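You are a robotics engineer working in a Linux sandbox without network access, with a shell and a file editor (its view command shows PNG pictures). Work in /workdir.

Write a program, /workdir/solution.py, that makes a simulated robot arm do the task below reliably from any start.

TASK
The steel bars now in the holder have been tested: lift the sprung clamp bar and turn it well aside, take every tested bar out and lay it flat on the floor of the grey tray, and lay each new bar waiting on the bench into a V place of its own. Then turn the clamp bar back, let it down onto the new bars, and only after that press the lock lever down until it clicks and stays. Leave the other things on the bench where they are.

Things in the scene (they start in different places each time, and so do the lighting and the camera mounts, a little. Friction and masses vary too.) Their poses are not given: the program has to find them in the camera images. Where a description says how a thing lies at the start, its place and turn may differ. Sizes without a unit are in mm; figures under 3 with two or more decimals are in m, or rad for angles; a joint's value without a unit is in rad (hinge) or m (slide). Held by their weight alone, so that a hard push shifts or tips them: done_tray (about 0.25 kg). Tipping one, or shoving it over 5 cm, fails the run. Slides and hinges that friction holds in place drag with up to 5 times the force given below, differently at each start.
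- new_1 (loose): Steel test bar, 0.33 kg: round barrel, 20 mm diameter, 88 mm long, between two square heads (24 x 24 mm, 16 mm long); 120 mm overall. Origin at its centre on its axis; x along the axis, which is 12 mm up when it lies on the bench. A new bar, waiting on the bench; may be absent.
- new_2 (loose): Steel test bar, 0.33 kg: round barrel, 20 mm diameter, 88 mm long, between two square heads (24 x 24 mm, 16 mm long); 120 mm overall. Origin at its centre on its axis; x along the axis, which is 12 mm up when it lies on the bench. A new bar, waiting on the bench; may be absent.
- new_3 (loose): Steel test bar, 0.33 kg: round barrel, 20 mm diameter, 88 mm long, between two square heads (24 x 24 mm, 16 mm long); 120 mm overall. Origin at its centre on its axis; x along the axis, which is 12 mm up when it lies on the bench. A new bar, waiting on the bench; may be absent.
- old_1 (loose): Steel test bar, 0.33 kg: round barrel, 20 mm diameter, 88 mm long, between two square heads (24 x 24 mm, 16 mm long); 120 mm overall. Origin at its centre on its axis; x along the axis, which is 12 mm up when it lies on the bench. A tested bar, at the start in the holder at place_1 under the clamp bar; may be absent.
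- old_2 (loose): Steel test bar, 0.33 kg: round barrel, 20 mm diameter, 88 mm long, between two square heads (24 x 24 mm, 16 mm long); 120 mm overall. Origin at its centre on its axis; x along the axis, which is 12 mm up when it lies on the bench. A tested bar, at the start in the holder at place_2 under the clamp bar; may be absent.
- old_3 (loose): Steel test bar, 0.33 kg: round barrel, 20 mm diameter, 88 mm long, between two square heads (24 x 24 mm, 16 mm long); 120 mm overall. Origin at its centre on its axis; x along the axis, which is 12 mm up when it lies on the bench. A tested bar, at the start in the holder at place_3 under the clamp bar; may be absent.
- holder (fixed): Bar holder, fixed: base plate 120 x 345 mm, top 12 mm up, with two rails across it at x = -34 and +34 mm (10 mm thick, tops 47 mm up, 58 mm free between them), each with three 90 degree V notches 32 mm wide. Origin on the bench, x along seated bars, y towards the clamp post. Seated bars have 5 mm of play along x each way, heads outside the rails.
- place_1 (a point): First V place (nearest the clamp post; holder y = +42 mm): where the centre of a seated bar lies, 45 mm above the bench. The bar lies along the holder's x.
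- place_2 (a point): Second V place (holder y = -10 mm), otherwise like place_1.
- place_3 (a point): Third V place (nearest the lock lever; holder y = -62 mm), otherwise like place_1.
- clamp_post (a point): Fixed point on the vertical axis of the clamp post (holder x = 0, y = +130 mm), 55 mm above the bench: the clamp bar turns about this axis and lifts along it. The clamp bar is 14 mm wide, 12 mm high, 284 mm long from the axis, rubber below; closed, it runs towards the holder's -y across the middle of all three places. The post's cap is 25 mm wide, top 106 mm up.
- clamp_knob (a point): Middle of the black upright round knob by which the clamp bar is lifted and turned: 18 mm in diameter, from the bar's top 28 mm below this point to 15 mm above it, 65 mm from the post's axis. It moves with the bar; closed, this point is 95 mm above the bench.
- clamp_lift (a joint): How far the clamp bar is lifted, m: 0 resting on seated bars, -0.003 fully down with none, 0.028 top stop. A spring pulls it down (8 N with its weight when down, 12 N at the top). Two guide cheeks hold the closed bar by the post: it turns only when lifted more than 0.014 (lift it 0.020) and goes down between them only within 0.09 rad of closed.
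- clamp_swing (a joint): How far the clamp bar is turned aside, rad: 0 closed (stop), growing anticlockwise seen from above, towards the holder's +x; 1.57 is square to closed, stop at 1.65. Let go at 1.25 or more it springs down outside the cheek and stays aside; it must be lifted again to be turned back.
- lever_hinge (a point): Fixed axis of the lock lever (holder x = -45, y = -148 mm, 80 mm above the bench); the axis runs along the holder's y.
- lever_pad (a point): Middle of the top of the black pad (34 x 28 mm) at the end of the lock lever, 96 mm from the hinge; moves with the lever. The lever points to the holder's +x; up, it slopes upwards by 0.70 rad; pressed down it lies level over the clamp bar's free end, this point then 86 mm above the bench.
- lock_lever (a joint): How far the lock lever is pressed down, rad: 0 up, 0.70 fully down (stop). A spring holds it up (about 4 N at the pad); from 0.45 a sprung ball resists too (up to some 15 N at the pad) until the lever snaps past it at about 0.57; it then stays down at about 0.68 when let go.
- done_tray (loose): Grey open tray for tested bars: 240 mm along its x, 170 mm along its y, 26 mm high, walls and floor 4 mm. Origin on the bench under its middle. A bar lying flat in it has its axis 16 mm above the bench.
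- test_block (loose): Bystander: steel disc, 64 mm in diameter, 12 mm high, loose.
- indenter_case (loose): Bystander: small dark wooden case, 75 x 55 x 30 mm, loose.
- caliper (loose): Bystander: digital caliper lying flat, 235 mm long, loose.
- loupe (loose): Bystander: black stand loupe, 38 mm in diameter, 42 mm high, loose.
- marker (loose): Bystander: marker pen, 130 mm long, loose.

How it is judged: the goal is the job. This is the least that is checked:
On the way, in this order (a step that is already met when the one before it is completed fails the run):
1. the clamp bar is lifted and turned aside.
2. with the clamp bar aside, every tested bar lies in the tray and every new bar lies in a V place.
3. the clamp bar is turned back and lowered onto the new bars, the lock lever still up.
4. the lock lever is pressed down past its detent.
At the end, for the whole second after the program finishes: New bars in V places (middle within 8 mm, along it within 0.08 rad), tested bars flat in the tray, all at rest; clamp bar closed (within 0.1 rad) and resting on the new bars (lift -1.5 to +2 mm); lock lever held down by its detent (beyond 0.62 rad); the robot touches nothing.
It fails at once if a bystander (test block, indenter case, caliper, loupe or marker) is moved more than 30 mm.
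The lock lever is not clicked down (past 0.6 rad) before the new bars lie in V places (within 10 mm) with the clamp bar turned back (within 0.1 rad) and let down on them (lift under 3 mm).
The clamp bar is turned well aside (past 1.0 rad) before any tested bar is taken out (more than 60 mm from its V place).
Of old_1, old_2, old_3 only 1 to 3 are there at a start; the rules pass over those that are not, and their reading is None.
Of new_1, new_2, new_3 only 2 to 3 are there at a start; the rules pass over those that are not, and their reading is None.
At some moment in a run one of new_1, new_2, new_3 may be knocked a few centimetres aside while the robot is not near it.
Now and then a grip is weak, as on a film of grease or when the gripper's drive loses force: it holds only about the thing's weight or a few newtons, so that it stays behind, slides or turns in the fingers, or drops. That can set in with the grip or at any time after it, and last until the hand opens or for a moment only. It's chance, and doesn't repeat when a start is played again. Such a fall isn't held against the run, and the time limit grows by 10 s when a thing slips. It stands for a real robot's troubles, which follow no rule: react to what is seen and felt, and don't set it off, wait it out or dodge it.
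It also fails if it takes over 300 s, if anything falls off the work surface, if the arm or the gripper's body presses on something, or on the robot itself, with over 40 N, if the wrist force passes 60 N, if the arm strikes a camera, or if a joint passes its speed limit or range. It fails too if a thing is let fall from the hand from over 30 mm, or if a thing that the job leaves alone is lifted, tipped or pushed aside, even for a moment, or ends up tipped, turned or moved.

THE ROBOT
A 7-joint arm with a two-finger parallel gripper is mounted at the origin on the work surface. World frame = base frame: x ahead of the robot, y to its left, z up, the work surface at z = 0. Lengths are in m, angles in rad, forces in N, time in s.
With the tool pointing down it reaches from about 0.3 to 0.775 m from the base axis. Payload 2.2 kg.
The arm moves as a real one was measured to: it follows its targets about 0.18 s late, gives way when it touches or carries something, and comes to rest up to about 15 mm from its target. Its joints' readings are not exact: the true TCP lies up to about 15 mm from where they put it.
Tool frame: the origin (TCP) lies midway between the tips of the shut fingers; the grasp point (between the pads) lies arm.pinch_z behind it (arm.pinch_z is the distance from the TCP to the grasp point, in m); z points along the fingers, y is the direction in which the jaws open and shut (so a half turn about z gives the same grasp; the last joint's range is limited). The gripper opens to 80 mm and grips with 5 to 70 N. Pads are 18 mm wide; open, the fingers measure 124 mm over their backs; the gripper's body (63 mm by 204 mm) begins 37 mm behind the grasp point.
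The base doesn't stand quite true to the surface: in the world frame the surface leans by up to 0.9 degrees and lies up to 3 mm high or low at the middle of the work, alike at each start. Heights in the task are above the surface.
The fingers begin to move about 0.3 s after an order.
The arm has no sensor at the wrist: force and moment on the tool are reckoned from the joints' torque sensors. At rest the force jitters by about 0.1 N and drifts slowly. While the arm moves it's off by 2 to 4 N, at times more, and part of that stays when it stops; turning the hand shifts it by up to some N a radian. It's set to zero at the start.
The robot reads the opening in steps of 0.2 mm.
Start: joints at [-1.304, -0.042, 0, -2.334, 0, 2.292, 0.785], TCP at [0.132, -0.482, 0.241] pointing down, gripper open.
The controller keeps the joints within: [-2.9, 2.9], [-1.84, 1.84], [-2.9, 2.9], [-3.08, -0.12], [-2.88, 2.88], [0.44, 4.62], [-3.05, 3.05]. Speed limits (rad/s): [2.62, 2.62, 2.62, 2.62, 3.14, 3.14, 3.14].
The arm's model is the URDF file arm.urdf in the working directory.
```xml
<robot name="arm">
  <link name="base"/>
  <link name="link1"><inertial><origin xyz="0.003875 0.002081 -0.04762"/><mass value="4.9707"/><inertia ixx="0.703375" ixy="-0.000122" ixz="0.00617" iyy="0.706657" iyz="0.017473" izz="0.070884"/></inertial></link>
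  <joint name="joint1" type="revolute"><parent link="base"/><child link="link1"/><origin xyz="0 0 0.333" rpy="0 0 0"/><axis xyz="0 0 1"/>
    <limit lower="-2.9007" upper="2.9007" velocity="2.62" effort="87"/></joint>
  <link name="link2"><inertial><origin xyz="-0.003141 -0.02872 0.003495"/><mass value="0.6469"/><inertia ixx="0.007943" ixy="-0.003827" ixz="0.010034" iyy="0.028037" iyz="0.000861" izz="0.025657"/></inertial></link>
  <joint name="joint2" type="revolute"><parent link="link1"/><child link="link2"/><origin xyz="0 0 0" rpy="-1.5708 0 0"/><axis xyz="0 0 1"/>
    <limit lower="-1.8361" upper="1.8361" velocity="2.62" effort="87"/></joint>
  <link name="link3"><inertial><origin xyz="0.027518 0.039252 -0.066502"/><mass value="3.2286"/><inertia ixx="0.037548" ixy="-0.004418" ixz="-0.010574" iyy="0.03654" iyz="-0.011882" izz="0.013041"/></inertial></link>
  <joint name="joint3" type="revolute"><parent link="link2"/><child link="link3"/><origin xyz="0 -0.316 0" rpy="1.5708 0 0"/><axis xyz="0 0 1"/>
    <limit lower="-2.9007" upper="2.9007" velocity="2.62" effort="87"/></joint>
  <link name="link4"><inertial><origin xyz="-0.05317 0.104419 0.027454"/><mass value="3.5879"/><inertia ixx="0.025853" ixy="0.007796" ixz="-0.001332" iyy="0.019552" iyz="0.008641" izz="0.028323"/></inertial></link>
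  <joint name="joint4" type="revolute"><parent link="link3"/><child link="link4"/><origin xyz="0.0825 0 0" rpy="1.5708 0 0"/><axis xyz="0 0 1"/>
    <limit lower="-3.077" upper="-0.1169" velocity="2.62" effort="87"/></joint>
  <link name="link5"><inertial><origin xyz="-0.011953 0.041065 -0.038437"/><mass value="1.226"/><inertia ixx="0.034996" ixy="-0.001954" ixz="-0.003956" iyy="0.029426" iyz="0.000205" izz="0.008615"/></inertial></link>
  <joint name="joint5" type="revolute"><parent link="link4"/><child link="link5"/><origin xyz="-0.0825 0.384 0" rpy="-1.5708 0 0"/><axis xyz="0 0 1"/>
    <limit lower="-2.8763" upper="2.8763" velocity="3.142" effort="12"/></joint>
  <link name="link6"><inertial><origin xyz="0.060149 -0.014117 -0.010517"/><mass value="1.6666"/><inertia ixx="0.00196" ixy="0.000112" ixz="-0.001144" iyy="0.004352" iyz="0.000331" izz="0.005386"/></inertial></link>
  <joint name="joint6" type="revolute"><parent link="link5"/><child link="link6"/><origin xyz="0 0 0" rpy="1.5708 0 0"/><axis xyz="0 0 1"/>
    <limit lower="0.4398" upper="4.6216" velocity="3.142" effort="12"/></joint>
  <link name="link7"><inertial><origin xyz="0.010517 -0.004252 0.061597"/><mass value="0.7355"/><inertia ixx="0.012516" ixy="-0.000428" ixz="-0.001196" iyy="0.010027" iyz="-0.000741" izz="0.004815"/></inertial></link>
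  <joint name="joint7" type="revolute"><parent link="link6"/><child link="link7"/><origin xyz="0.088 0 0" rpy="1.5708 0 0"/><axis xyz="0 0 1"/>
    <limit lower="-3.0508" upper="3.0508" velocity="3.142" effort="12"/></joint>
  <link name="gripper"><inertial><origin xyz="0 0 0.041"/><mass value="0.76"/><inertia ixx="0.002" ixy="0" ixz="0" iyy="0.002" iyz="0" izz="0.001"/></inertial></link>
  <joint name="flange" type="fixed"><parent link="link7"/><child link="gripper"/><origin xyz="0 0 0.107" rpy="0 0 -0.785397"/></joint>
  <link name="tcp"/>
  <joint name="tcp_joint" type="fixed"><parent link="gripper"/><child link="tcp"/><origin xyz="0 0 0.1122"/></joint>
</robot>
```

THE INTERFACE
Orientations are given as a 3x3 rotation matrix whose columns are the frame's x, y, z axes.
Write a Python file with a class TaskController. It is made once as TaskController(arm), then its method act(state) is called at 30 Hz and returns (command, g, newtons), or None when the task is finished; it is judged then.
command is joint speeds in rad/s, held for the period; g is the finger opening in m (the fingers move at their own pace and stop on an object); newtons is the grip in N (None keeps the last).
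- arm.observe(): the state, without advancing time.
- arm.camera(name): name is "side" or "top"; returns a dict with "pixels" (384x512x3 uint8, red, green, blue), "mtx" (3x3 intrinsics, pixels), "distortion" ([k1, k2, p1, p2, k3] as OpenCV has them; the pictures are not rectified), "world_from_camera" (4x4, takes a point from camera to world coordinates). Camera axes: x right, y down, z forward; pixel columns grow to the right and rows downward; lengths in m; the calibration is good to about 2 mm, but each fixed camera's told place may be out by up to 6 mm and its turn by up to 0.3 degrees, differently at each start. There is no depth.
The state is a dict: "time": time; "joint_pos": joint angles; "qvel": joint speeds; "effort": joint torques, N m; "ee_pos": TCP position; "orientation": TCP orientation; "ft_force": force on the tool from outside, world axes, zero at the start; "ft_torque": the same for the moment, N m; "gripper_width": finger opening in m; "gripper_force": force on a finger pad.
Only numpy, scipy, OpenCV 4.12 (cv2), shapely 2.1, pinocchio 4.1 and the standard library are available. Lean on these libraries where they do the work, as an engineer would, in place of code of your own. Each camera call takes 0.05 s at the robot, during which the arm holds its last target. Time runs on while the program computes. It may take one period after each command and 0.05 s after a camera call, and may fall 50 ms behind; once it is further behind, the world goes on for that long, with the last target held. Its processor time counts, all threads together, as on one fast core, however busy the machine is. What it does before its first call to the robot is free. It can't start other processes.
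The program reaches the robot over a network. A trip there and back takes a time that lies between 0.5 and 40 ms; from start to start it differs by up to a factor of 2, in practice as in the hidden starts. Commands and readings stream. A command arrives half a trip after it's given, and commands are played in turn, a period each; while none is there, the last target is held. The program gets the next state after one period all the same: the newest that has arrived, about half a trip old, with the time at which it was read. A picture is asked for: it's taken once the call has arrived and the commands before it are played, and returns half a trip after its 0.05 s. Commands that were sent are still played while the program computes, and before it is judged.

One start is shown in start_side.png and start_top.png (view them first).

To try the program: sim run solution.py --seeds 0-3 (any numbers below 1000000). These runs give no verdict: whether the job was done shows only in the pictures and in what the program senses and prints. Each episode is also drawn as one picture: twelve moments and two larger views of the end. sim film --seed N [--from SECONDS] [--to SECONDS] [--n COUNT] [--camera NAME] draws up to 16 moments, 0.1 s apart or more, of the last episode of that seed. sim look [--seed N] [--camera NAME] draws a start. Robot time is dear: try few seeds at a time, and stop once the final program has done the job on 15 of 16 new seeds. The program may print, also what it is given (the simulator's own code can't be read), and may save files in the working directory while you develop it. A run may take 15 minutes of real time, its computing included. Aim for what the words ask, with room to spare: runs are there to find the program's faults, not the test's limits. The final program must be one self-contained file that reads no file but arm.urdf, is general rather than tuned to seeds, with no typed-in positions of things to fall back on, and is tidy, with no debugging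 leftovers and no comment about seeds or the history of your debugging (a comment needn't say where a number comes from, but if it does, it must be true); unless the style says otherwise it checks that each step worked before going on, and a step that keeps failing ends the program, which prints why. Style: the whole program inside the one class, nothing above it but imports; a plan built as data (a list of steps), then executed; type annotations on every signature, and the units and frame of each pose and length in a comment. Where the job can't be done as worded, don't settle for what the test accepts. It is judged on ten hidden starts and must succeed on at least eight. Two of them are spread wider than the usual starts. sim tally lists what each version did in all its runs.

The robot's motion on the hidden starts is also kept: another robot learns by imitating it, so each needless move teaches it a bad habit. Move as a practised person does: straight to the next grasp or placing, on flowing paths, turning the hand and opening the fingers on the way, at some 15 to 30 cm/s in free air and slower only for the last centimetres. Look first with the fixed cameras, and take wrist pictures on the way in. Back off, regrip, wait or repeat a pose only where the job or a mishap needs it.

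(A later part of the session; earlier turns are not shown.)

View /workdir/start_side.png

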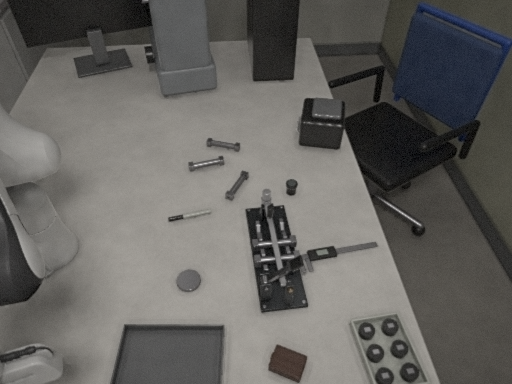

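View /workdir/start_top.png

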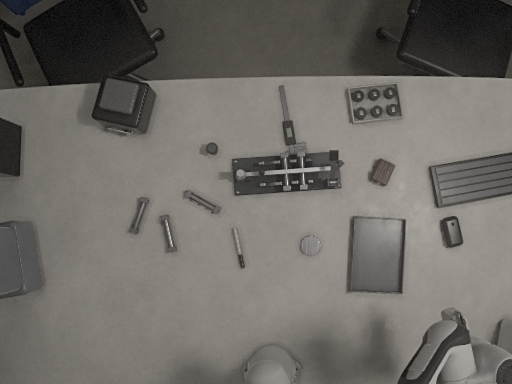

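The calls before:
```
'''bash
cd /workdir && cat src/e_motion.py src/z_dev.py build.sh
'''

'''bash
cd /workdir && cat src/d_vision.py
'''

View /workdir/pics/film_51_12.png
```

```text

    # ---------------------------------------------------------------- the arm

    def read(self, state: dict[str, Any]) -> None:
        """Takes in a state."""
        self.time, self.width = state["time"], state["gripper_width"]
        self.pad_force = state["gripper_force"]
        self.forces.append(np.asarray(state["ft_force"]))
        self.joints, self.joint_speeds = state["joint_pos"] + self.JOINT_OFFSET, state["qvel"]
        pin.framesForwardKinematics(self.model, self.data, self.joints)
        hand = (self.bench_from_world @ self.data.oMf[self.tcp].homogeneous
                @ np.linalg.inv(self.hand_from_tcp))
        _, pitch, yaw = pin.rpy.matrixToRpy(hand[:3, :3])
        yaw = self.goal[3] + (yaw - self.goal[3] + np.pi) % (2 * np.pi) - np.pi
        self.hand = np.array([*(hand[:3, 3] + self.shift), yaw, pitch])

    def solve(self, pose: np.ndarray, joints: np.ndarray) -> np.ndarray:
        """Joint angles near `joints` for a hand pose, keeping the elbow upright."""
        wanted = (np.linalg.inv(self.bench_from_world) @ self.frame(pose - (*self.shift, 0, 0))
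                  @ self.hand_from_tcp)
        for _ in range(3):
            pin.framesForwardKinematics(self.model, self.data, joints)
            now = self.data.oMf[self.tcp]
            error = np.r_[wanted[:3, 3] - now.translation, pin.log3(wanted[:3, :3] @ now.rotation.T)]
            jacobian = pin.computeFrameJacobian(self.model, self.data, joints, self.tcp,
                                                pin.LOCAL_WORLD_ALIGNED)
            system = np.vstack([jacobian, 0.02 * np.eye(7)[2], 0.02 * np.eye(7)])
            step = np.linalg.lstsq(system, np.r_[error, -0.02 * joints[2], np.zeros(7)], rcond=None)[0]
            joints = np.clip(joints + step, self.model.lowerPositionLimit + 0.07,
                             self.model.upperPositionLimit - 0.07)
        return joints

    def servo(self) -> np.ndarray:
        """Joint speeds that keep the soft, sticky arm on the smoothed path."""
        self.recent.append(self.goal.copy())
        pose = np.average(self.recent, axis=0, weights=np.hanning(len(self.recent) + 2)[1:-1])
        self.shift[:2] += 0.2 * (-self.camera_slopes(pose[:3]) @ self.camera_error - self.shift[:2])
        reference = self.solve(pose, self.reference)
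        speeds = (reference - self.reference) / self.PERIOD
        accelerations = (speeds - self.speeds) / self.PERIOD
        self.reference, self.speeds = reference, speeds
        self.history.append((self.time, reference))
        times, path = zip(*self.history)
        error = np.array([np.interp(self.time - self.LAG, times, angles)
                          for angles in np.transpose(path)]) - self.joints

        flange, tcp = (pin.computeFrameJacobian(self.model, self.data, self.joints, frame,
                                                pin.LOCAL_WORLD_ALIGNED).copy()
                       for frame in (self.flange, self.tcp))
        stiffness = np.diag(self.JOINT_STIFFNESS) + flange.T * self.TOOL_STIFFNESS @ flange
        damping = np.diag(self.JOINT_DAMPING) + flange.T * self.TOOL_DAMPING @ flange
        inertia = np.triu(pin.crba(self.model, self.data, self.joints))
        inertia = inertia + np.triu(inertia, 1).T + 0.05 * np.eye(7)
        sticking = 0.85 * self.FRICTION * np.tanh((speeds + 5 * error) / 0.025)
        self.push += 0.5 * (sticking - self.SAG - self.push)
        rate = 0.0 if self.yielding else 1.2 / (1 + (np.linalg.norm(speeds[:6]) / 0.3) ** 2)
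        self.trim = np.clip(self.trim + rate * self.PERIOD * stiffness @ error, -self.FRICTION, self.FRICTION)
        self.felt_load += 0.2 * (self.load - self.felt_load)
        torque = (0.9 * inertia @ accelerations + damping @ speeds + self.push + self.trim
                  + tcp[2] * self.felt_load)
        target = reference + np.linalg.solve(stiffness, torque) + 0.4 * error
        target = np.clip(target, self.model.lowerPositionLimit + 0.04, self.model.upperPositionLimit - 0.04)
        limit = 0.8 * self.model.velocityLimit
        command = np.clip((target - self.target) / self.PERIOD, -limit, limit)
        self.target = self.target + command * self.PERIOD
        return command

    def force(self) -> np.ndarray:
        """The force on the hand (N, world axes), over the last two readings."""
        return (self.forces[-1] + self.forces[-2]) / 2

    def halt(self) -> None:
        """Stays where the hand is now."""
        self.goal = self.hand.copy()
        self.recent.extend([self.goal] * len(self.recent))
        self.reference, self.speeds = self.solve(self.goal, self.reference), np.zeros(7)

    def watch(self, limit: float) -> None:
        """Raises if what was held is gone or the force on the hand passes `limit` (N)."""
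        if self.width < self.held_width - 0.008:
            self.held_width = self.load = 0.0
            raise self.Mishap("it slipped out of the fingers")
        self.loosened |= self.held_width > 0 and self.pad_force < 0.85 * self.squeeze
        if np.linalg.norm(self.force() + (0, 0, self.felt_load)) > limit:
            self.halt()
            raise self.Mishap("the hand met something")

    def glide(self, poses: Sequence[np.ndarray], speed: float, limit: float = 22.0,
              until: Callable[[], bool] | None = None) -> Motion:
        """Leads the hand through poses at `speed` (m/s); it follows about 0.3 s behind.

        Returns whether `until` ended the move early. `limit` is as for watch().
        """
        path = np.vstack([self.goal, *poses])
        legs = np.linalg.norm(np.diff(path, axis=0) * (1, 1, 1, 0.16, 0.2), axis=1)
        marks = np.r_[0, np.cumsum(legs + 1e-9)]
        for mark in np.linspace(0, marks[-1], max(1, round(marks[-1] / speed / self.PERIOD)) + 1)[1:]:
            self.goal = np.array([np.interp(mark, marks, values) for values in path.T])
            yield
            self.watch(limit)
            if until and until():
                return True
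        return False

    def settle(self, limit: float = 22.0, until: Callable[[], bool] | None = None) -> Motion:
        """Lets the hand catch up with its goal, or come to rest against something."""
        for count in range(30):
            yield
            self.watch(limit)
            if until and until():
                return True
            if count > 11 and np.abs(self.joint_speeds).max() < 0.025:
                break
        return False

    @staticmethod
    def raised(pose: np.ndarray, height: float) -> np.ndarray:
        """A pose `height` (m) above another."""
        return pose + (0, 0, height, 0, 0)

    def arch(self, start: np.ndarray, end: np.ndarray, boxes: np.ndarray) -> np.ndarray:
        """Hand poses on a low arch that leaves and arrives along the hand and clears the scene."""
        points = np.vstack([self.obstacles(), self.clutter])
        points = points[points[:, 2] > min(start[2], end[2]) - 0.05]
        t = np.linspace(0, 1, 25)[:, None]
        blend = np.hstack([(1 - t) ** 3, 3 * t * (1 - t) ** 2, 3 * t ** 2 * (1 - t), t ** 3])
        ups = [np.r_[self.frame(pose)[:3, 2], 0, 0] for pose in (start, end)]
        rooms = [self.clearance(pose, boxes, points) - 0.004 for pose in (start, end)]
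        span = np.linalg.norm((end - start)[:2])
        rises = np.clip(0.15 * span + np.array([0.4, -0.4]) * (end[2] - start[2]), 0, None)
        rises *= np.array([start[2], end[2]]) < 0.17
        for _ in range(12):
            path = blend @ [start, start + rises[0] * ups[0], end + rises[1] * ups[1], end]
            reach = np.linalg.norm(path[:, :2], axis=1, keepdims=True)
            path[:, :2] *= np.maximum(1, min(0.32, reach[0, 0], reach[-1, 0]) / reach)
            lacks = np.zeros(len(path))
            for i in range(2, len(path) - 2):
                wanted = min(0.022, *[room + 0.15 * np.linalg.norm((path[i] - pose)[:2])
                                      for room, pose in zip(rooms, (start, end))])
                lacks[i] = max(0.0, wanted - self.clearance(path[i], boxes, points))
            if not lacks.any():
                break
            share = (lacks @ blend[:, 1:3]) ** 2
            rises = rises + (0.015 + 1.2 * lacks.max()) * share / share.max()
        return path

    def travel(self, pose: np.ndarray, opening: float | None = None, cargo: np.ndarray | None = None,
               upset: Callable[[], bool] | None = None) -> Motion:
        """Moves to HOVER above a pose, setting the fingers' `opening` (m) on the way.

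        `cargo` is a box round what is carried, hand frame. `upset` is asked before the way down,
        and after that if the grip loosens; the move ends early and returns True if it says so.
        """
        def loosened_and_upset() -> bool:
            return self.loosened and self.pad_force > 0.85 * self.squeeze and upset()

        boxes = self.hand_boxes(max(opening or 0.0, self.width))
        boxes = boxes if cargo is None else np.vstack([boxes, [cargo]])
        above = np.linalg.norm((pose - self.goal)[:2]) < 0.01 and self.goal[2] > pose[2] + self.HOVER
        start = self.raised(self.goal, self.HOVER * (self.goal[2] < 0.15 and not above))
        path = self.arch(start, self.raised(pose, self.HOVER), boxes)
        yield from self.fingers_done()
        self.yielding = False
        yield from self.glide([start], 1.4 * self.SLOW)
        yield from self.glide(path[:6], self.FAST)
        self.opening = opening or self.opening
        yield from self.glide(path[6:13], self.FAST)
        if upset and upset():
            return True
        return (yield from self.glide(path[13:], self.FAST, until=upset and loosened_and_upset))

    def fingers_done(self) -> Motion:
        """Waits until the fingers have opened as ordered, or have closed on something."""
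        widths: deque[float] = deque(maxlen=3)
        for _ in range(60):
            widths.append(self.width)
            if self.opening > 0:
                if self.width > self.opening - 0.005:
                    return
            elif self.held_width or self.width < 0.004 or (
                    len(widths) == 3 and np.ptp(widths) < 0.0005 and self.pad_force > 0.5):
                return
            yield

    def approach(self, pose: np.ndarray) -> Motion:
        """Comes down the last centimetres with open fingers and orders them shut."""
        calm = np.mean(self.forces, axis=0)[2]

        def touched() -> bool:
            return self.force()[2] > calm + 7

        early = yield from self.glide([self.raised(pose, 0.01)], self.SLOW, until=touched)
        early = early or (yield from self.glide([pose], 0.7 * self.SLOW, until=touched))
        for count in range(14):
            early = early or touched()
            if early:
                self.halt()
                if self.hand[2] > pose[2] + 0.007:
                    raise self.Mishap("the fingers came down on something")
                break
            if count == 5:
                self.opening, self.squeeze = 0.0, self.GRIP_FORCE
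            yield
        self.opening, self.squeeze, self.yielding = 0.0, self.GRIP_FORCE, True

    def confirm_grip(self, width: float) -> Motion:
        """Waits for the fingers to close and checks that they hold something `width` (m) wide."""
        yield from self.fingers_done()
        if not width - 0.006 < self.width < width + 0.006:
            raise self.Mishap(f"the fingers closed to {self.width * 1000:.0f} mm")
        self.held_width, self.loosened = self.width, False
        self.goal = np.r_[self.hand[:2], self.goal[2:]]

    def release(self, opening: float) -> Motion:
        """Stops pressing and orders the fingers open (m)."""
        self.goal = self.hand.copy()
        self.opening, self.held_width, self.load = opening, 0.0, 0.0
        for _ in range(8):
            yield

    def note(self, *a):
        if a[0]=='inspect' and a[-1]>.3 and abs(a[-2][:3]).max()<(2.5 if a[1]==2 else 6): return
        if a[0]=='cap' and abs(a[-1]).max()<1.3: return
        if a[0]=='turn' and a[-1].min()>-20: return
        if a[0] in('grip','knob','down','pressed') and abs(a[1 if a[0]!='down' else 2][:3]).max()<(2.2 if a[0]!='pressed' else 7): return
        if a[0]=='lower' and abs(a[2][:3]).max()<2.2: return
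        if a[0]=='search' and not a[-1]>.2: return
        if a[0]=='transfer': a=(a[0],a[1][:3],a[2][:3],*a[3:])
        if a[0] in ('STEP','lever','start','along','turned'): return
        print('%.1f' % self.time, *a)

np.set_printoptions(suppress=True, linewidth=200)
Base = TaskController
class TaskController(Base):
    def __init__(self, arm):
        import time
        self.log=[]; self.shots=[]; outer=self; self.clock=time.process_time
        class W:
            pinch_z=arm.pinch_z
            def observe(s):
                outer.last=arm.observe(); return outer.last
            def camera(s,n):
                a=outer.last; c=arm.camera(n); outer.shots.append(dict(name=n,shot=c,before=a,state=arm.observe(),swing=outer.swing,bars=[(b.pose.copy(),b.state) for b in outer.bars],shift=outer.shift.copy(),hand=outer.hand.copy())); return c
        super().__init__(W())
    def act(self,s):
        try: r=self.inject(s)
        except Exception:
            import traceback; print(traceback.format_exc()); r=None
        w=self.held_width>0 and s['gripper_force']<.9*self.squeeze
        if w!=getattr(self,'w0',False): print('%.2f'%s['time'],'WEAK' if w else 'weak ends',round(s['gripper_force']))
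        self.w0=w
        if r is None:
            import pickle
            print('run_%d'%(abs(self.shots[0]['shot']['world_from_camera'][:3,3].sum())*1e6%1e5))
            pickle.dump(dict(log=self.log,shots=self.shots,holder=self.holder,tray=self.tray,err=self.camera_error,align=self.alignment),open('data/run_%d.pkl'%(abs(self.shots[0]['shot']['world_from_camera'][:3,3].sum())*1e6%1e5),'wb'))
        else: self.log.append(dict(s,hand=self.hand.copy(),goal=self.goal.copy(),ref=np.average(self.recent,axis=0,weights=np.hanning(len(self.recent)+2)[1:-1]),cmd=r[0],g=r[1],trim=self.trim.copy(),load=self.felt_load))
        return r
    def inject(self,s):
        import os
        r=super().act(s)
        if r is None or not os.path.exists('inject.txt'): return r
        if not hasattr(self,'inj'): self.inj=eval(open('inject.txt').read()); self.ng=0; self.was=False; self.until=-1
        held=self.held_width>0
        if held and not self.was: self.ng+=1; self.t0=s['time']
        self.was=held
        if held and self.ng in self.inj and s['time']-self.t0>self.inj[self.ng][0]:
            _,self.kind,dur=self.inj.pop(self.ng); self.until=s['time']+dur; print('INJECT',self.kind,round(s['time'],1),self.hand.round(3)); self.w1=self.width
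        if s['time']<self.until: return (r[0],self.w1+.004,r[2]) if self.kind=='drop' else (r[0],r[1],5.)
        return r
cat src/a_head.py src/b_init.py src/c_geom.py src/d_vision.py src/e_motion.py src/f_task.py > /tmp/all.py
cat /tmp/all.py src/z_dev.py > dev.py
grep -v 'self.note(' /tmp/all.py > solution.py
```

```text

    # ---------------------------------------------------------------- pictures

    def look(self, name: str) -> View:
        """Takes a picture."""
        self.read(self.arm.observe())
        time, joints, hand = self.time, self.joints, self.hand
        shot = self.arm.camera(name)
        self.read(self.arm.observe())
        share = np.clip(1 - 0.05 / max(self.time - time, 0.05), 0, 1)  # it opens the call's 0.05 s
        size = shot["pixels"].shape[:2]
        maps = cv2.initUndistortRectifyMap(shot["mtx"], shot["distortion"], None, shot["mtx"],
                                           size[::-1], cv2.CV_32FC1)
        image = cv2.cvtColor(shot["pixels"].astype(np.float32), cv2.COLOR_RGB2YCrCb)
        image = cv2.remap(image * np.float32([1, 3, 3]), *maps, cv2.INTER_CUBIC)
        pose = self.alignment[name] @ self.bench_from_world @ shot["world_from_camera"]
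        view = self.View(name, image, shot["mtx"] @ np.linalg.inv(pose)[:3], pose[:3, 3],
                         np.zeros(size, np.uint8), joints + share * (self.joints - joints),
                         hand + share * (self.hand - hand))
        self.hide_arm(view, shot["mtx"][0, 0])
        return view

    @staticmethod
    def project(view: View, points: np.ndarray) -> np.ndarray:
        """Pixel (column, row) of points in the bench frame."""
        rays = points[..., :3] @ view.matrix[:, :3].T + view.matrix[:, 3]
        return rays[..., :2] / rays[..., 2:]

    def hide_arm(self, view: View, focal: float) -> None:
        """Marks the pixels that the arm and the hand cover; `focal` in pixels."""
        pin.forwardKinematics(self.model, self.data, view.joints)
        for chain in self.ARM_OUTLINE:
            balls = np.array([(*self.data.oMi[joint].act(np.array(point, float)), radius)
                              for joint, point, radius in chain])
            balls = self.apply(self.bench_from_world, balls)
            balls = np.linspace(balls[:-1], balls[1:], 9).reshape(-1, 4)
            balls[:, :3] += self.shift
            depths = balls[:, :3] @ view.matrix[2, :3] + view.matrix[2, 3]
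            for pixel, radius in zip(self.project(view, balls), focal * balls[:, 3] / depths):
                cv2.circle(view.hidden, pixel.round().astype(int), int(radius) + 2, 1, -1)
        for low, high in self.hand_boxes(self.width):
            corners = np.array(list(product(*zip(low - 0.003, high + 0.003))))
            pixels = self.project(view, self.apply(self.frame(view.hand), corners))
            cv2.fillConvexPoly(view.hidden, cv2.convexHull(pixels.round().astype(np.int32)), 1)

    def paint(self, canvas: np.ndarray, view: View, mesh: np.ndarray, corner: np.ndarray,
              zoom: int) -> np.ndarray:
        """Draws a mesh's labels, in its order, on a magnified window that starts at `corner`."""
        pixels = (self.project(view, mesh) - corner + 0.5) * zoom - 0.5
        a, b = pixels[:, 2] - pixels[:, 0], pixels[:, 3] - pixels[:, 1]
        facing = a[:, 0] * b[:, 1] < a[:, 1] * b[:, 0]
        for quad, label in zip((pixels[facing] * 16).round().astype(np.int32), mesh[facing, 0, 3]):
            cv2.fillConvexPoly(canvas, quad, label, cv2.LINE_8, 4)
        return canvas

    def comparer(self, view: View, around: np.ndarray, under: np.ndarray, over: np.ndarray,
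                 blur: float = 0.7, margin: int = 4) -> Callable[[np.ndarray], np.ndarray]:
        """A function that tells how the picture differs from a drawing of a mesh.

        Every label gets the colour that suits it best, so the lighting need not be known, and
        the start's picture shows through wherever no bar (label 200 and up) is drawn.
        Only pixels within `margin` of the mesh `around` count. The mesh `under` is drawn
        first; what the mesh `over` or the arm covers is left out.
        """
        zoom = 4
        pixels = self.project(view, around).reshape(-1, 2)
        limit = np.array(view.hidden.shape[::-1])
        corner = np.clip(pixels.min(0) - margin, 0, limit - 2).astype(int)
        end = np.clip(pixels.max(0) + margin + 2, corner + 2, limit).astype(int)
        window = np.s_[corner[1]:end[1], corner[0]:end[0]]
        width, height = end - corner
        near, covered = (
            cv2.dilate(self.paint(np.zeros((height, width), np.uint8), view, mesh, corner, 1),
                       cv2.getStructuringElement(cv2.MORPH_ELLIPSE, (2 * grow + 1,) * 2))
            for mesh, grow in ((around, margin), (over, 1)))
        used = (near > 0) & (covered == 0) & (view.hidden[window] == 0)
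        seen = cv2.GaussianBlur(view.image[window], (0, 0), blur)[used]
        rows, columns = (np.argwhere(used) / max(height, width) - 0.5).astype(np.float32).T
        ramps = np.c_[rows, columns, rows * columns, rows ** 2, columns ** 2]
        still = cv2.GaussianBlur(self.stills.get(view.name, np.zeros_like(view.hidden, np.float32))[window],
                                 (0, 0), blur)[used]
        backdrop = self.paint(np.zeros((height * zoom, width * zoom), np.uint8), view, under,
                              corner, zoom)
        cells = np.kron(np.arange(height * width).reshape(height, width), np.ones((zoom, zoom), int))

        def difference(mesh: np.ndarray) -> np.ndarray:
            labels = self.paint(backdrop.copy(), view, mesh, corner, zoom)
            present = np.bincount(labels.ravel(), minlength=256) > 0
            count = int(present.sum())
            column = cv2.LUT(labels, (present.cumsum() - 1).astype(np.uint8))
            shares = np.bincount((cells * count + column).ravel(), minlength=height * width * count)
            shares = shares.reshape(height, width, count).astype(np.float32) / zoom ** 2
            shares = cv2.GaussianBlur(shares, (0, 0), np.hypot(blur, 0.3))
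            shares = shares.reshape(height, width, count)[used]
            design = np.c_[shares, ramps, still * shares[:, :present[:200].sum()].sum(1)]
            rest = seen - seen.sum(0) / max(len(seen), 1)
            colours = np.linalg.solve(design.T @ design + 0.1 * np.eye(count + 6), design.T @ rest)
            return (rest - design @ colours).ravel()

        return difference

    @staticmethod
    def fit(misfit: Callable[[np.ndarray], np.ndarray], start: np.ndarray, steps: np.ndarray,
            rounds: int = 7) -> np.ndarray:
        """Parameters near `start` that minimise a misfit.

        Each of `steps` moves the drawing by about 1 mm; a step of 0 fixes its parameter.
        """
        basis = np.diag(steps)[steps > 0]
        origin = np.full(len(basis), 5.0)  # sets the size of the solver's first trust region

        def scaled(units: np.ndarray) -> np.ndarray:
            return np.r_[misfit(start + (units - origin) @ basis), units - origin]

        def slopes(units: np.ndarray) -> np.ndarray:
            return approx_fprime(units - 0.3, scaled, 1.0).reshape(-1, len(units))

        best = least_squares(scaled, origin, slopes, loss="soft_l1", f_scale=12.0,
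                             max_nfev=rounds, xtol=0.008)
        return start + (best.x - origin) @ basis

    def plan_view(self, view: View, image: np.ndarray, centre: Sequence[float], yaw: float,
                  cells: int, cell: float) -> tuple[np.ndarray, np.ndarray]:
        """A square of a picture as if seen straight down, its rows running along `yaw`.

        Also returns the 4x3 map from its (column, row, 1) to the bench frame; `cell` in m.
        """
        half = cell * (cells - 1) / 2
        layout = self.frame((*centre, yaw, 0)) @ [[cell, 0, -half], [0, cell, -half],
                                                  [0, 0, 0], [0, 0, 1]]
        flags = cv2.INTER_LINEAR | cv2.WARP_INVERSE_MAP
        return cv2.warpPerspective(image, view.matrix @ layout, (cells, cells), flags=flags,
                                   borderMode=cv2.BORDER_REPLICATE), layout

    @staticmethod
    def patch_mean(image: np.ndarray, size: tuple[int, int], at: tuple[float, float]) -> np.ndarray:
        """For every cell, the mean over a rectangle whose middle lies `at` cells from it."""
        return cv2.warpAffine(cv2.blur(image, size), np.float32([[1, 0, -at[0]], [0, 1, -at[1]]]),
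                              image.shape[::-1])

    @staticmethod
    def in_reach(points: np.ndarray) -> np.ndarray:
        """Whether points (bench frame) lie where the hand can work, in front of the robot."""
        return (np.abs(np.hypot(points[..., 0], points[..., 1]) - 0.53) < 0.27) & (points[..., 0] > 0.1)

    # ---------------------------------------------------------------- finding things

    def find_rectangle(self, view: View, length: float, breadth: float, height: float,
                       taken: np.ndarray) -> np.ndarray:
        """Pose of the rectangle (m) that is darker than its surroundings on all four sides.

        The mesh `taken` is not it.
        """
        cell, best = 0.005, (-np.inf, np.zeros(5))
        bright = np.log(view.image[..., 0].clip(10))
        free = self.paint(np.zeros_like(view.hidden), view, taken, np.zeros(2), 1) == 0
        bright[~free] = np.median(bright)
        for yaw in np.arange(-np.pi / 2, np.pi / 2, 0.07):
            plan, layout = self.plan_view(view, bright, (0.5, 0, height), yaw, 230, cell)
            edges = []
            for axis, across, along in ((0, length, breadth), (1, breadth, length)):
                slope = cv2.Sobel(plan, cv2.CV_32F, 1 - axis, axis, scale=0.25).clip(-0.35, 0.35)
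                size = (3, int(along / cell) // 2 * 2 - 1)[::1 - 2 * axis]
                edges += [sign * self.patch_mean(slope, size, np.roll((sign * across / cell / 2, 0), axis))
                          for sign in (-1, 1)]
            score = np.min(edges, 0) + np.mean(edges, 0)
            row, column = np.unravel_index(score.argmax(), score.shape)
            x, y = (layout @ (column, row, 1))[:2]
            if score.max() > best[0] and self.in_reach(np.array([x, y])):
                best = (score.max(), np.array([x, y, 0, yaw, 0]))
        if best[0] < 0.1:
            raise self.Mishap(f"nothing of {length} by {breadth} m is to be seen")
        return best[1]

    def fit_flat(self, view: View, mesh: np.ndarray, pose: np.ndarray,
                 blurs: Sequence[float]) -> np.ndarray:
        """Refines the place and yaw of a mesh that stands on the bench."""
        def misfit(trial: np.ndarray) -> np.ndarray:
            return compare(self.apply(self.frame(trial), mesh))

        for blur in blurs:
            compare = self.comparer(view, self.apply(self.frame(pose), mesh), mesh[:0], mesh[:0], blur, 3)
            pose = self.fit(misfit, pose, np.array([0.001, 0.001, 0, 0.008, 0]), 5)
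        return pose

    def seat(self, place: int, along: float = 0.0) -> np.ndarray:
        """Pose of a bar seated in a V place, `along` (m) off its middle."""
        centre = self.apply(self.holder, (along, self.PLACE_Y[place], self.SEAT_Z))
        return np.array([*centre, self.holder_yaw, 0])

    def find_holder(self, top: View, side: View) -> None:
        """Finds the holder and the tested bars in it, and aligns the side camera on it."""
        plate = self.find_rectangle(top, 0.345, 0.120, 0.012, self.base_shape[:0])
        empty = np.vstack([self.base_shape, self.holder_top(0.0, self.LEVER_SLOPE)])
        poses = [np.array([*self.apply(self.frame(plate), (sign * 0.0175, 0, 0)),
                           (plate[3] - sign * np.pi / 2 + np.pi) % (2 * np.pi) - np.pi, 0])
                 for sign in (1, -1)]
        meshes = [self.apply(self.frame(pose), empty) for pose in poses]
        compare = self.comparer(top, np.vstack(meshes), empty[:0], empty[:0], 1.5)
        pose = poses[np.argmin([np.linalg.norm(compare(mesh)) for mesh in meshes])]
        pose = self.fit_flat(top, empty, pose, (1.5,))

        def brightness(y: float) -> float:
            spots = np.array([(x, y, 0.056) for x in (-0.052, -0.050, -0.02, 0.02, 0.050, 0.052)])
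            pixels = self.project(top, self.apply(self.frame(pose), spots))
            return float(np.median([cv2.getRectSubPix(top.image, (3, 3), pixel)[..., 0].mean()
                                    for pixel in pixels]))

        plate_level = np.mean([brightness(y) for y in (0.016, -0.036, -0.105)])
        contrast = np.array([brightness(y) for y in self.PLACE_Y]) - plate_level
        places = np.flatnonzero(contrast > 0.5 * contrast.max())
        seated = [self.bar_mesh(np.array([0, self.PLACE_Y[i], self.SEAT_Z, 0, 0])) for i in places]
        full = np.vstack([self.base_shape, *seated, self.holder_top(0.0, self.LEVER_SLOPE)])
        pose = self.fit_flat(top, full, pose, (0.7,))
        self.holder, self.holder_yaw = self.frame(pose), float(pose[3])
        self.bars = [self.Bar(self.seat(i), True, np.zeros(2), "seen") for i in places]
        seen = self.fit_flat(side, full, pose, (2.5, 0.8))
        self.alignment["side"] = self.holder @ np.linalg.inv(self.frame(seen))

    def resting(self, pose: np.ndarray, support: np.ndarray) -> np.ndarray:
        """The pose, at this place and yaw, in which a bar rests on the points `support`."""
        local = self.apply(np.linalg.inv(self.frame((*pose[:2], 0, pose[3], 0))), support)
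        along, across, height = local[(np.abs(local[:, :2]) < (0.058, 0.0095)).all(1)].T
        height = height + np.where(np.abs(along) > 0.046, 0.012, np.sqrt(1e-4 - across ** 2))
        along, height = np.r_[along, -0.058, 0.058], np.r_[height, 0.012, 0.012]
        slopes = np.linspace(-0.8, 0.8, 81)
        middles = (height + slopes[:, None] * along).max(1)
        best = np.argmin(middles + 0.001 * np.abs(slopes))
        return np.array([*pose[:2], middles[best], pose[3], np.arctan(slopes[best])])

    @staticmethod
    def cast(mesh: np.ndarray, shadow: np.ndarray, floor: float) -> np.ndarray:
        """A mesh's shadow on a level floor at height `floor` (m)."""
        flat = mesh.copy()
        flat[..., :2] += (mesh[..., 2:3] - floor) * shadow
        flat[..., 2:] = floor, 199
        return flat

    def backdrop(self, top: np.ndarray, without: Bar | None = None) -> np.ndarray:
        """The known scene with its shadows; `top` is what stands on the holder, bench frame."""
        bars = np.vstack([top[:0], *[self.bar_mesh(bar.pose) for bar in self.bars
                                     if bar is not without and bar.state in ("seen", "placed")]])
        bars[..., 3] -= 95
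        return np.vstack([self.cast(np.vstack([top, bars]), self.light, 0.0), self.ground_mesh(), bars, top])

    def fit_bar(self, views: Sequence[View], bar: Bar, shadows: Sequence[np.ndarray] = (),
                free: Sequence[int] = (0, 1, 3)) -> tuple[Bar, float]:
        """Refines the `free` entries of a bar's pose and rates the match.

        Given `shadows` to choose from, the pose is taken as rough and searched round first.
        The rating is the share of the contrast that the bar explains, compared with nothing
        and with a long plain rod; NaN if too little of it is in sight.
< truncated lines 253-259 >
...       if floor < 0.008:
                    mesh = np.vstack([self.cast(mesh, values[5:], floor), mesh])
                parts.append(compare(mesh))
            return np.concatenate(parts)

        def cost(values: np.ndarray, shape: np.ndarray | None = None) -> float:
            return self.badness(misfit(values, shape))

        floor = bar.pose[2] - 0.012
        over = self.apply(self.holder, self.holder_top(self.swing, self.lever))
        under = self.backdrop(over, bar)
        under = under[np.linalg.norm(under[..., :2].mean(1) - bar.pose[:2], axis=1) < 0.27]
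        values = np.r_[bar.pose, bar.shadow]
        if len(shadows):
            comparers = [self.comparer(view, self.bar_mesh(bar.pose), under, over, 1.1, 6)
                         for view in views]
            along, across = (np.r_[axis, np.zeros(5)] for axis in self.frame(bar.pose)[:2, :2].T)
            trials = [min((np.r_[bar.pose, shadow] + shift * across
                           for shift in np.linspace(-0.012, 0.012, 7)), key=cost) for shadow in shadows]
            for axis, span in ((np.eye(7)[3], 0.12), (along, 0.012), (across, 0.005)):
                trials = [min((trial + shift * axis for shift in np.linspace(-span, span, 7)), key=cost)
                          for trial in sorted(trials, key=cost)[:3]]
            values = min(trials, key=cost)
        comparers = [self.comparer(view, self.bar_mesh(values[:5]), under, over) for view in views]
        if len(misfit(values)) < 900:
            return bar, np.nan
        steps = np.zeros(7)
        steps[list(free)] = np.array([0.001, 0.001, 0.001, 0.02, 0.02])[list(free)]
        steps[5:] = 0.06 * (floor < 0.008)
        values = self.fit(misfit, values, steps)
        rivals = cost(values, self.bar_shape[:0]), cost(values, self.bar_shape[:12] * (2.5, 1, 1, 1))
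        rating = 1 - cost(values) / min(rivals)
        if len(views) > 1 and floor < 0.008 and len(comparers[0](under[:0])) > 1500:
            comparers = comparers[:1]  # the top camera has the last word: the hand is matched to it
            values = self.fit(misfit, values, steps, 3)
        return self.Bar(values[:5], bar.tested, values[5:], "seen"), rating

    def bar_candidates(self, view: View, centre: Sequence[float], radius: float,
                       least: float) -> list[np.ndarray]:
        """Poses within `radius` (m) of `centre` where edges run as on a bar, the best first."""
        cell = 0.003
        cells = int(2 * (radius + 0.09) / cell)
        bright = np.log(view.image[..., 0].clip(10))
        clear = 1 - cv2.dilate(view.hidden, np.ones((3, 3))).astype(np.float32)
        dimmest = np.median(bright) + np.log(0.58)  # steel is never much darker than the bench
        peaks = []
        for yaw in np.arange(0, np.pi, np.pi / 24):
            plan, layout = self.plan_view(view, np.dstack([bright, clear]), (*centre, 0.02), yaw, cells, cell)
            along, across = (np.abs(cv2.Sobel(plan[..., 0], cv2.CV_32F, *order))
                             for order in ((1, 0), (0, 1)))
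            lengthwise = (across - along) / (np.hypot(along, across) + 0.25) * plan[..., 1]
            flanks = [self.patch_mean(lengthwise, (13, 3), at) for at in product((-7, 7), (-3, 3))]
            beyond = [self.patch_mean(lengthwise, (9, 9), (at, 0)) for at in (-24, 24)]
            score = np.mean(flanks, 0) + np.min(flanks, 0) - np.maximum(*beyond)
            score *= self.patch_mean(plan[..., 0], (37, 5), (0, 0)) > dimmest
            for row, column in np.argwhere((score > least) & (score == cv2.dilate(score, np.ones((15, 15))))):
                point = layout @ (column, row, 1)
                if self.in_reach(point) and np.linalg.norm(point[:2] - centre) < radius:
                    peaks.append((score[row, column], *point[:2], 0.012, yaw, 0))
        found: list[np.ndarray] = []
        for peak in sorted(peaks, reverse=True):
            if all(np.hypot(*(pose[:2] - peak[1:3])) > 0.025 for pose in found):
                found.append(np.array(peak[1:]))
        return found

    def find_scene(self) -> None:
        """Finds the holder, the tray, the bars and the clutter while the arm is out of the way."""
        top = self.look("top")
        self.find_holder(top, self.look("side"))
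        tray = self.find_rectangle(top, 0.240, 0.170, 0.02, self.apply(self.holder, self.base_shape))
        self.set_tray(self.fit_flat(top, self.tray_shape, tray, (1.0,)))

        views = top, self.look("side")
        for bar in self.bars:
            along = self.apply(np.linalg.inv(self.holder), self.fit_bar(views[:1], bar, free=(0,))[0].pose[:3])[0]
            self.note('along', round(along*1e3,1))
            bar.pose = self.seat(self.place_of(bar), np.clip(along, -0.005, 0.005))
        rough = [pose for pose in self.bar_candidates(top, (0.45, 0.0), 0.6, 0.95)
                 if not self.within(self.holder, pose, 0.08, 0.20)
                 and not self.within(self.tray, pose, 0.14, 0.11)]
        ways = [0.7 * np.array([np.cos(way), np.sin(way)]) for way in np.arange(8) * np.pi / 4]
        trials = [self.fit_bar(views[:1], self.Bar(pose, False, np.zeros(2), "lost"), ways)
                  for pose in rough[:2]]
        lit = [(rating, *bar.shadow) for bar, rating in trials if np.hypot(*bar.shadow) < 1.3]
        self.light = np.array(max(lit, default=(0, 0, 0))[1:])
        new = []
        for pose in rough[:7]:
            bar, rating = self.fit_bar(views, self.Bar(pose, False, self.light, "lost"), [self.light])
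            self.note('start', pose.round(2), round(rating,2), bar.shadow.round(1))
            if rating > 0.3:
                new.append((rating, len(new), bar))
            if sum(entry[0] > 0.55 for entry in new) == 3:
                break
        new = [bar for rank, (rating, _, bar) in enumerate(sorted(new, reverse=True)[:3])
               if rank < 2 or rating > 0.45]
        if len(new) < 2:
            raise self.Mishap("fewer than two new bars are to be seen")
        self.bars += new
        self.parking = [bar.pose for bar in new]
        self.find_clutter(top)
        self.stills = {view.name: self.still(view) for view in views}

    def still(self, view: View) -> np.ndarray:
        """Brightness (1 is the bench's) of the start's picture, with the bars and the holder wiped out."""
        bars = np.vstack([self.bar_mesh(bar.pose) for bar in self.bars if not bar.tested])
        holder = np.vstack([self.apply(self.holder, np.vstack([self.base_shape, self.holder_top(0.0, self.lever)])),
                            *[self.bar_mesh(bar.pose) for bar in self.bars if bar.tested]])
        on_bars, on_holder = (self.paint(np.zeros_like(view.hidden), view, mesh, np.zeros(2), 1)
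                              for mesh in (np.vstack([self.cast(bars, self.light, 0.0), bars]), holder))
        bright = view.image[..., 0].clip(0, 255).astype(np.uint8)
        bright = cv2.inpaint(bright, cv2.dilate(on_bars, np.ones((7, 7))), 3, cv2.INPAINT_TELEA)
        bright[on_holder > 0] = np.median(bright[on_holder == 5])
        return (bright / np.median(bright)).astype(np.float32)

    def set_tray(self, pose: np.ndarray) -> None:
        """Notes where the tray stands."""
        self.tray, self.tray_pose = self.frame(pose), pose
        self.ground = self.cloud(self.ground_mesh(), 0.005)

    def within(self, frame: np.ndarray, point: np.ndarray, x: float, y: float) -> bool:
        """Whether a point (bench frame) lies within +-x and +-y (m) of a frame's origin."""
        return bool(np.all(np.abs(self.apply(np.linalg.inv(frame), point[:3])[:2]) < (x, y)))

    def find_clutter(self, top: View) -> None:
        """Points over everything else on the bench; dark things are taken to be the tall ones."""
        bright = top.image[..., 0].clip(1, 255).astype(np.uint8)
        ratio = bright / np.maximum(cv2.medianBlur(bright, 61), 0.7 * np.median(bright))
        bars = np.vstack([self.bar_mesh(bar.pose) for bar in self.bars])
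        fixed = np.vstack([self.ground_mesh(), self.apply(self.holder, self.holder_top(0.0, self.lever))])
        known = np.vstack([self.cast(bars, self.light, 0.0), bars, fixed])
        points = []
        for mask, height in ((np.abs(ratio - 1) > 0.2, 0.012), (ratio < 0.6, 0.042)):
            shadows = self.cast(fixed, self.light, 0.0) if height < 0.02 else fixed
            explained = self.paint(top.hidden.copy(), top, np.vstack([shadows, known]), np.zeros(2), 1)
            mask &= cv2.dilate(explained, np.ones((7, 7))) == 0
            plan, layout = self.plan_view(top, mask.astype(np.float32), (0.5, 0, height), 0.0, 150, 0.008)
            rows, columns = np.nonzero(plan > 0.4)
            points.append((layout @ [columns, rows, np.ones_like(rows)])[:3].T)
        self.clutter = np.vstack(points)

    def search(self, views: Sequence[View], bar: Bar, radius: float) -> bool:
        """Looks for a bar within `radius` (m) of where it last was; tells whether it is found."""
        others = [other.pose for other in self.bars if other is not bar and other.state != "lost"]
        support = np.vstack([self.ground, *[self.apply(self.frame(pose), self.bar_cloud) for pose in others]])
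        rough = [pose for pose in self.bar_candidates(views[0], bar.pose[:2], radius, 0.55)
                 if all(np.hypot(*(pose - other)[:2]) > 0.018 for other in others)]
        best, best_rating, last = None, 0.35, bar.pose
        for pose in rough[:10]:
            bar.pose = pose
            for _ in range(2):
                height = self.resting(bar.pose, support)[2]
                sight = views[0].eye - bar.pose[:3]
                bar.pose = bar.pose + (*(sight * (height - bar.pose[2]) / sight[2]), 0, 0)
                bar.pose = self.resting(bar.pose, support)
                trial, rating = self.fit_bar(views[:1], bar, [self.light])
                bar.pose = trial.pose
            flat = bar.pose[2] < 0.017 and abs(bar.pose[4]) < 0.01
            trial, rating = self.fit_bar(views, bar, free=(0, 1, 3) if flat else range(5))
            self.note('search', pose.round(3), trial.pose.round(3), round(rating,2))
            if rating > best_rating:
                best, best_rating = trial, rating
            if rating > 0.62:
                break
        bar.pose = last if best is None else best.pose
        bar.state = "lost" if best is None else "seen"
        return best is not None

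    def inspect(self, views: Sequence[View], bars: Sequence[Bar]) -> None:
        """Checks that bars are where they are believed to be, and follows those that moved."""
        for bar in bars:
            seated = self.place_of(bar) is not None
            seen, rating = self.fit_bar(views, bar, free=(0, 2, 4) if seated else (0, 1, 3))
            self.note('inspect', len(views), bar.tested, bar.state, bar.pose.round(3), ((seen.pose-bar.pose)*1e3).round(1), round(rating,2))
            if np.isnan(rating):
                continue
            moved = np.linalg.norm((seen.pose - bar.pose) * (1, 1, 1, 0.06, 0.06))
            if rating > 0.2 and (bar.state == "placed" or (self.is_done(bar) and self.is_done(seen))):
                bar.pose, bar.state = seen.pose, "seen"
            elif rating < 0.2 or moved > (0.005 if len(views) > 1 else 0.012):
                bar.state = "lost"
                if len(views) > 1:
                    self.search(views, bar, 0.07)

    def scene_comparer(self, views: Sequence[View], around: Sequence[np.ndarray],
                       top: np.ndarray, blur: float = 0.7) -> Callable[[np.ndarray], np.ndarray]:
        """Like comparer(), for a mesh in front of the known scene with `top` on the holder."""
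        under = self.backdrop(self.apply(self.holder, top))
        comparers = [self.comparer(view, np.vstack(around), under, under[:0], blur) for view in views]

        def difference(mesh: np.ndarray) -> np.ndarray:
            return np.concatenate([compare(mesh) for compare in comparers])

        return difference

    def likeliest(self, views: Sequence[View], meshes: Sequence[np.ndarray], top: np.ndarray) -> np.ndarray:
        """For each of some meshes, how badly it suits the pictures; `top` as for scene_comparer()."""
        compare = self.scene_comparer(views, meshes, top, 1.0)
        return np.array([self.badness(compare(mesh)) for mesh in meshes])

    @staticmethod
    def badness(difference: np.ndarray) -> float:
        """A measure of the difference from a picture that forgives things left undrawn."""
        return float(np.sum(np.log1p((difference / 12) ** 2)))

    def camera_slopes(self, point: np.ndarray) -> np.ndarray:
        """2x6: how the top camera's error (m, rad) displaces what it sees at a point, in x and y."""
        ray = point - self.top_eye
        slopes = np.hstack([np.eye(3), -pin.skew(ray)])
        return (slopes - np.outer(ray / ray[2], slopes[2]))[:2]

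    def register_hand(self, top: View, doubt: float) -> None:
        """Updates the top camera's error from the disc on the wrist, seen to `doubt` (m)."""
        pin.forwardKinematics(self.model, self.data, top.joints)
        wrist = self.bench_from_world @ self.data.oMi[6].homogeneous
        centre = self.apply(wrist, self.CAP_CENTRE)
        angles = np.linspace(0, 2 * np.pi, 48, endpoint=False)
        ways = np.c_[np.cos(angles), np.sin(angles)]
        ring = ways @ [[np.cos(self.CAP_SLOPE), -np.sin(self.CAP_SLOPE), 0], [0, 0, 1]]
        ring = self.project(top, self.apply(wrist, self.CAP_CENTRE + self.CAP_RADIUS * ring))
        expected, axes, _ = cv2.fitEllipse(ring.astype(np.float32))
        radii = np.arange(0.6, 1.35, 0.006) * np.mean(axes) / 2
        middle = np.array(expected)
        for _ in range(3):
            spots = (middle + ways[:, None] * radii[:, None]).astype(np.float32)
            profile = cv2.remap(top.image, spots, None, cv2.INTER_CUBIC)[..., 0]
            rim = middle + ways * radii[(profile[:, 10:] - profile[:, :-10]).argmax(1) + 5, None]
            found, found_axes, _ = cv2.fitEllipse(rim.astype(np.float32))
            middle = np.array(found)
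        if np.abs(np.subtract(found_axes, axes)).max() > 2.0:
            self.note('cap rejected', found_axes, axes)
            return
        per_metre = (self.project(top, centre + np.eye(3)[:2] * 0.001) - self.project(top, centre)).T / 0.001
        miss = np.linalg.solve(per_metre, expected - middle)
        self.top_eye = top.eye
        self.note('cap', centre.round(3), (miss*1e3).round(1), ((miss-self.camera_slopes(centre)@self.camera_error)*1e3).round(1))
        doubt += 0.004 * abs(top.hand[4])  # the disc is domed and hides its rim when it leans
        self.sightings.append(np.c_[self.camera_slopes(centre), miss] / doubt)
        system = np.vstack([np.c_[np.diag(1 / self.CAMERA_DOUBT), np.zeros(6)], *self.sightings])
        self.camera_error = np.linalg.lstsq(system[:, :6], system[:, 6], rcond=None)[0]
```

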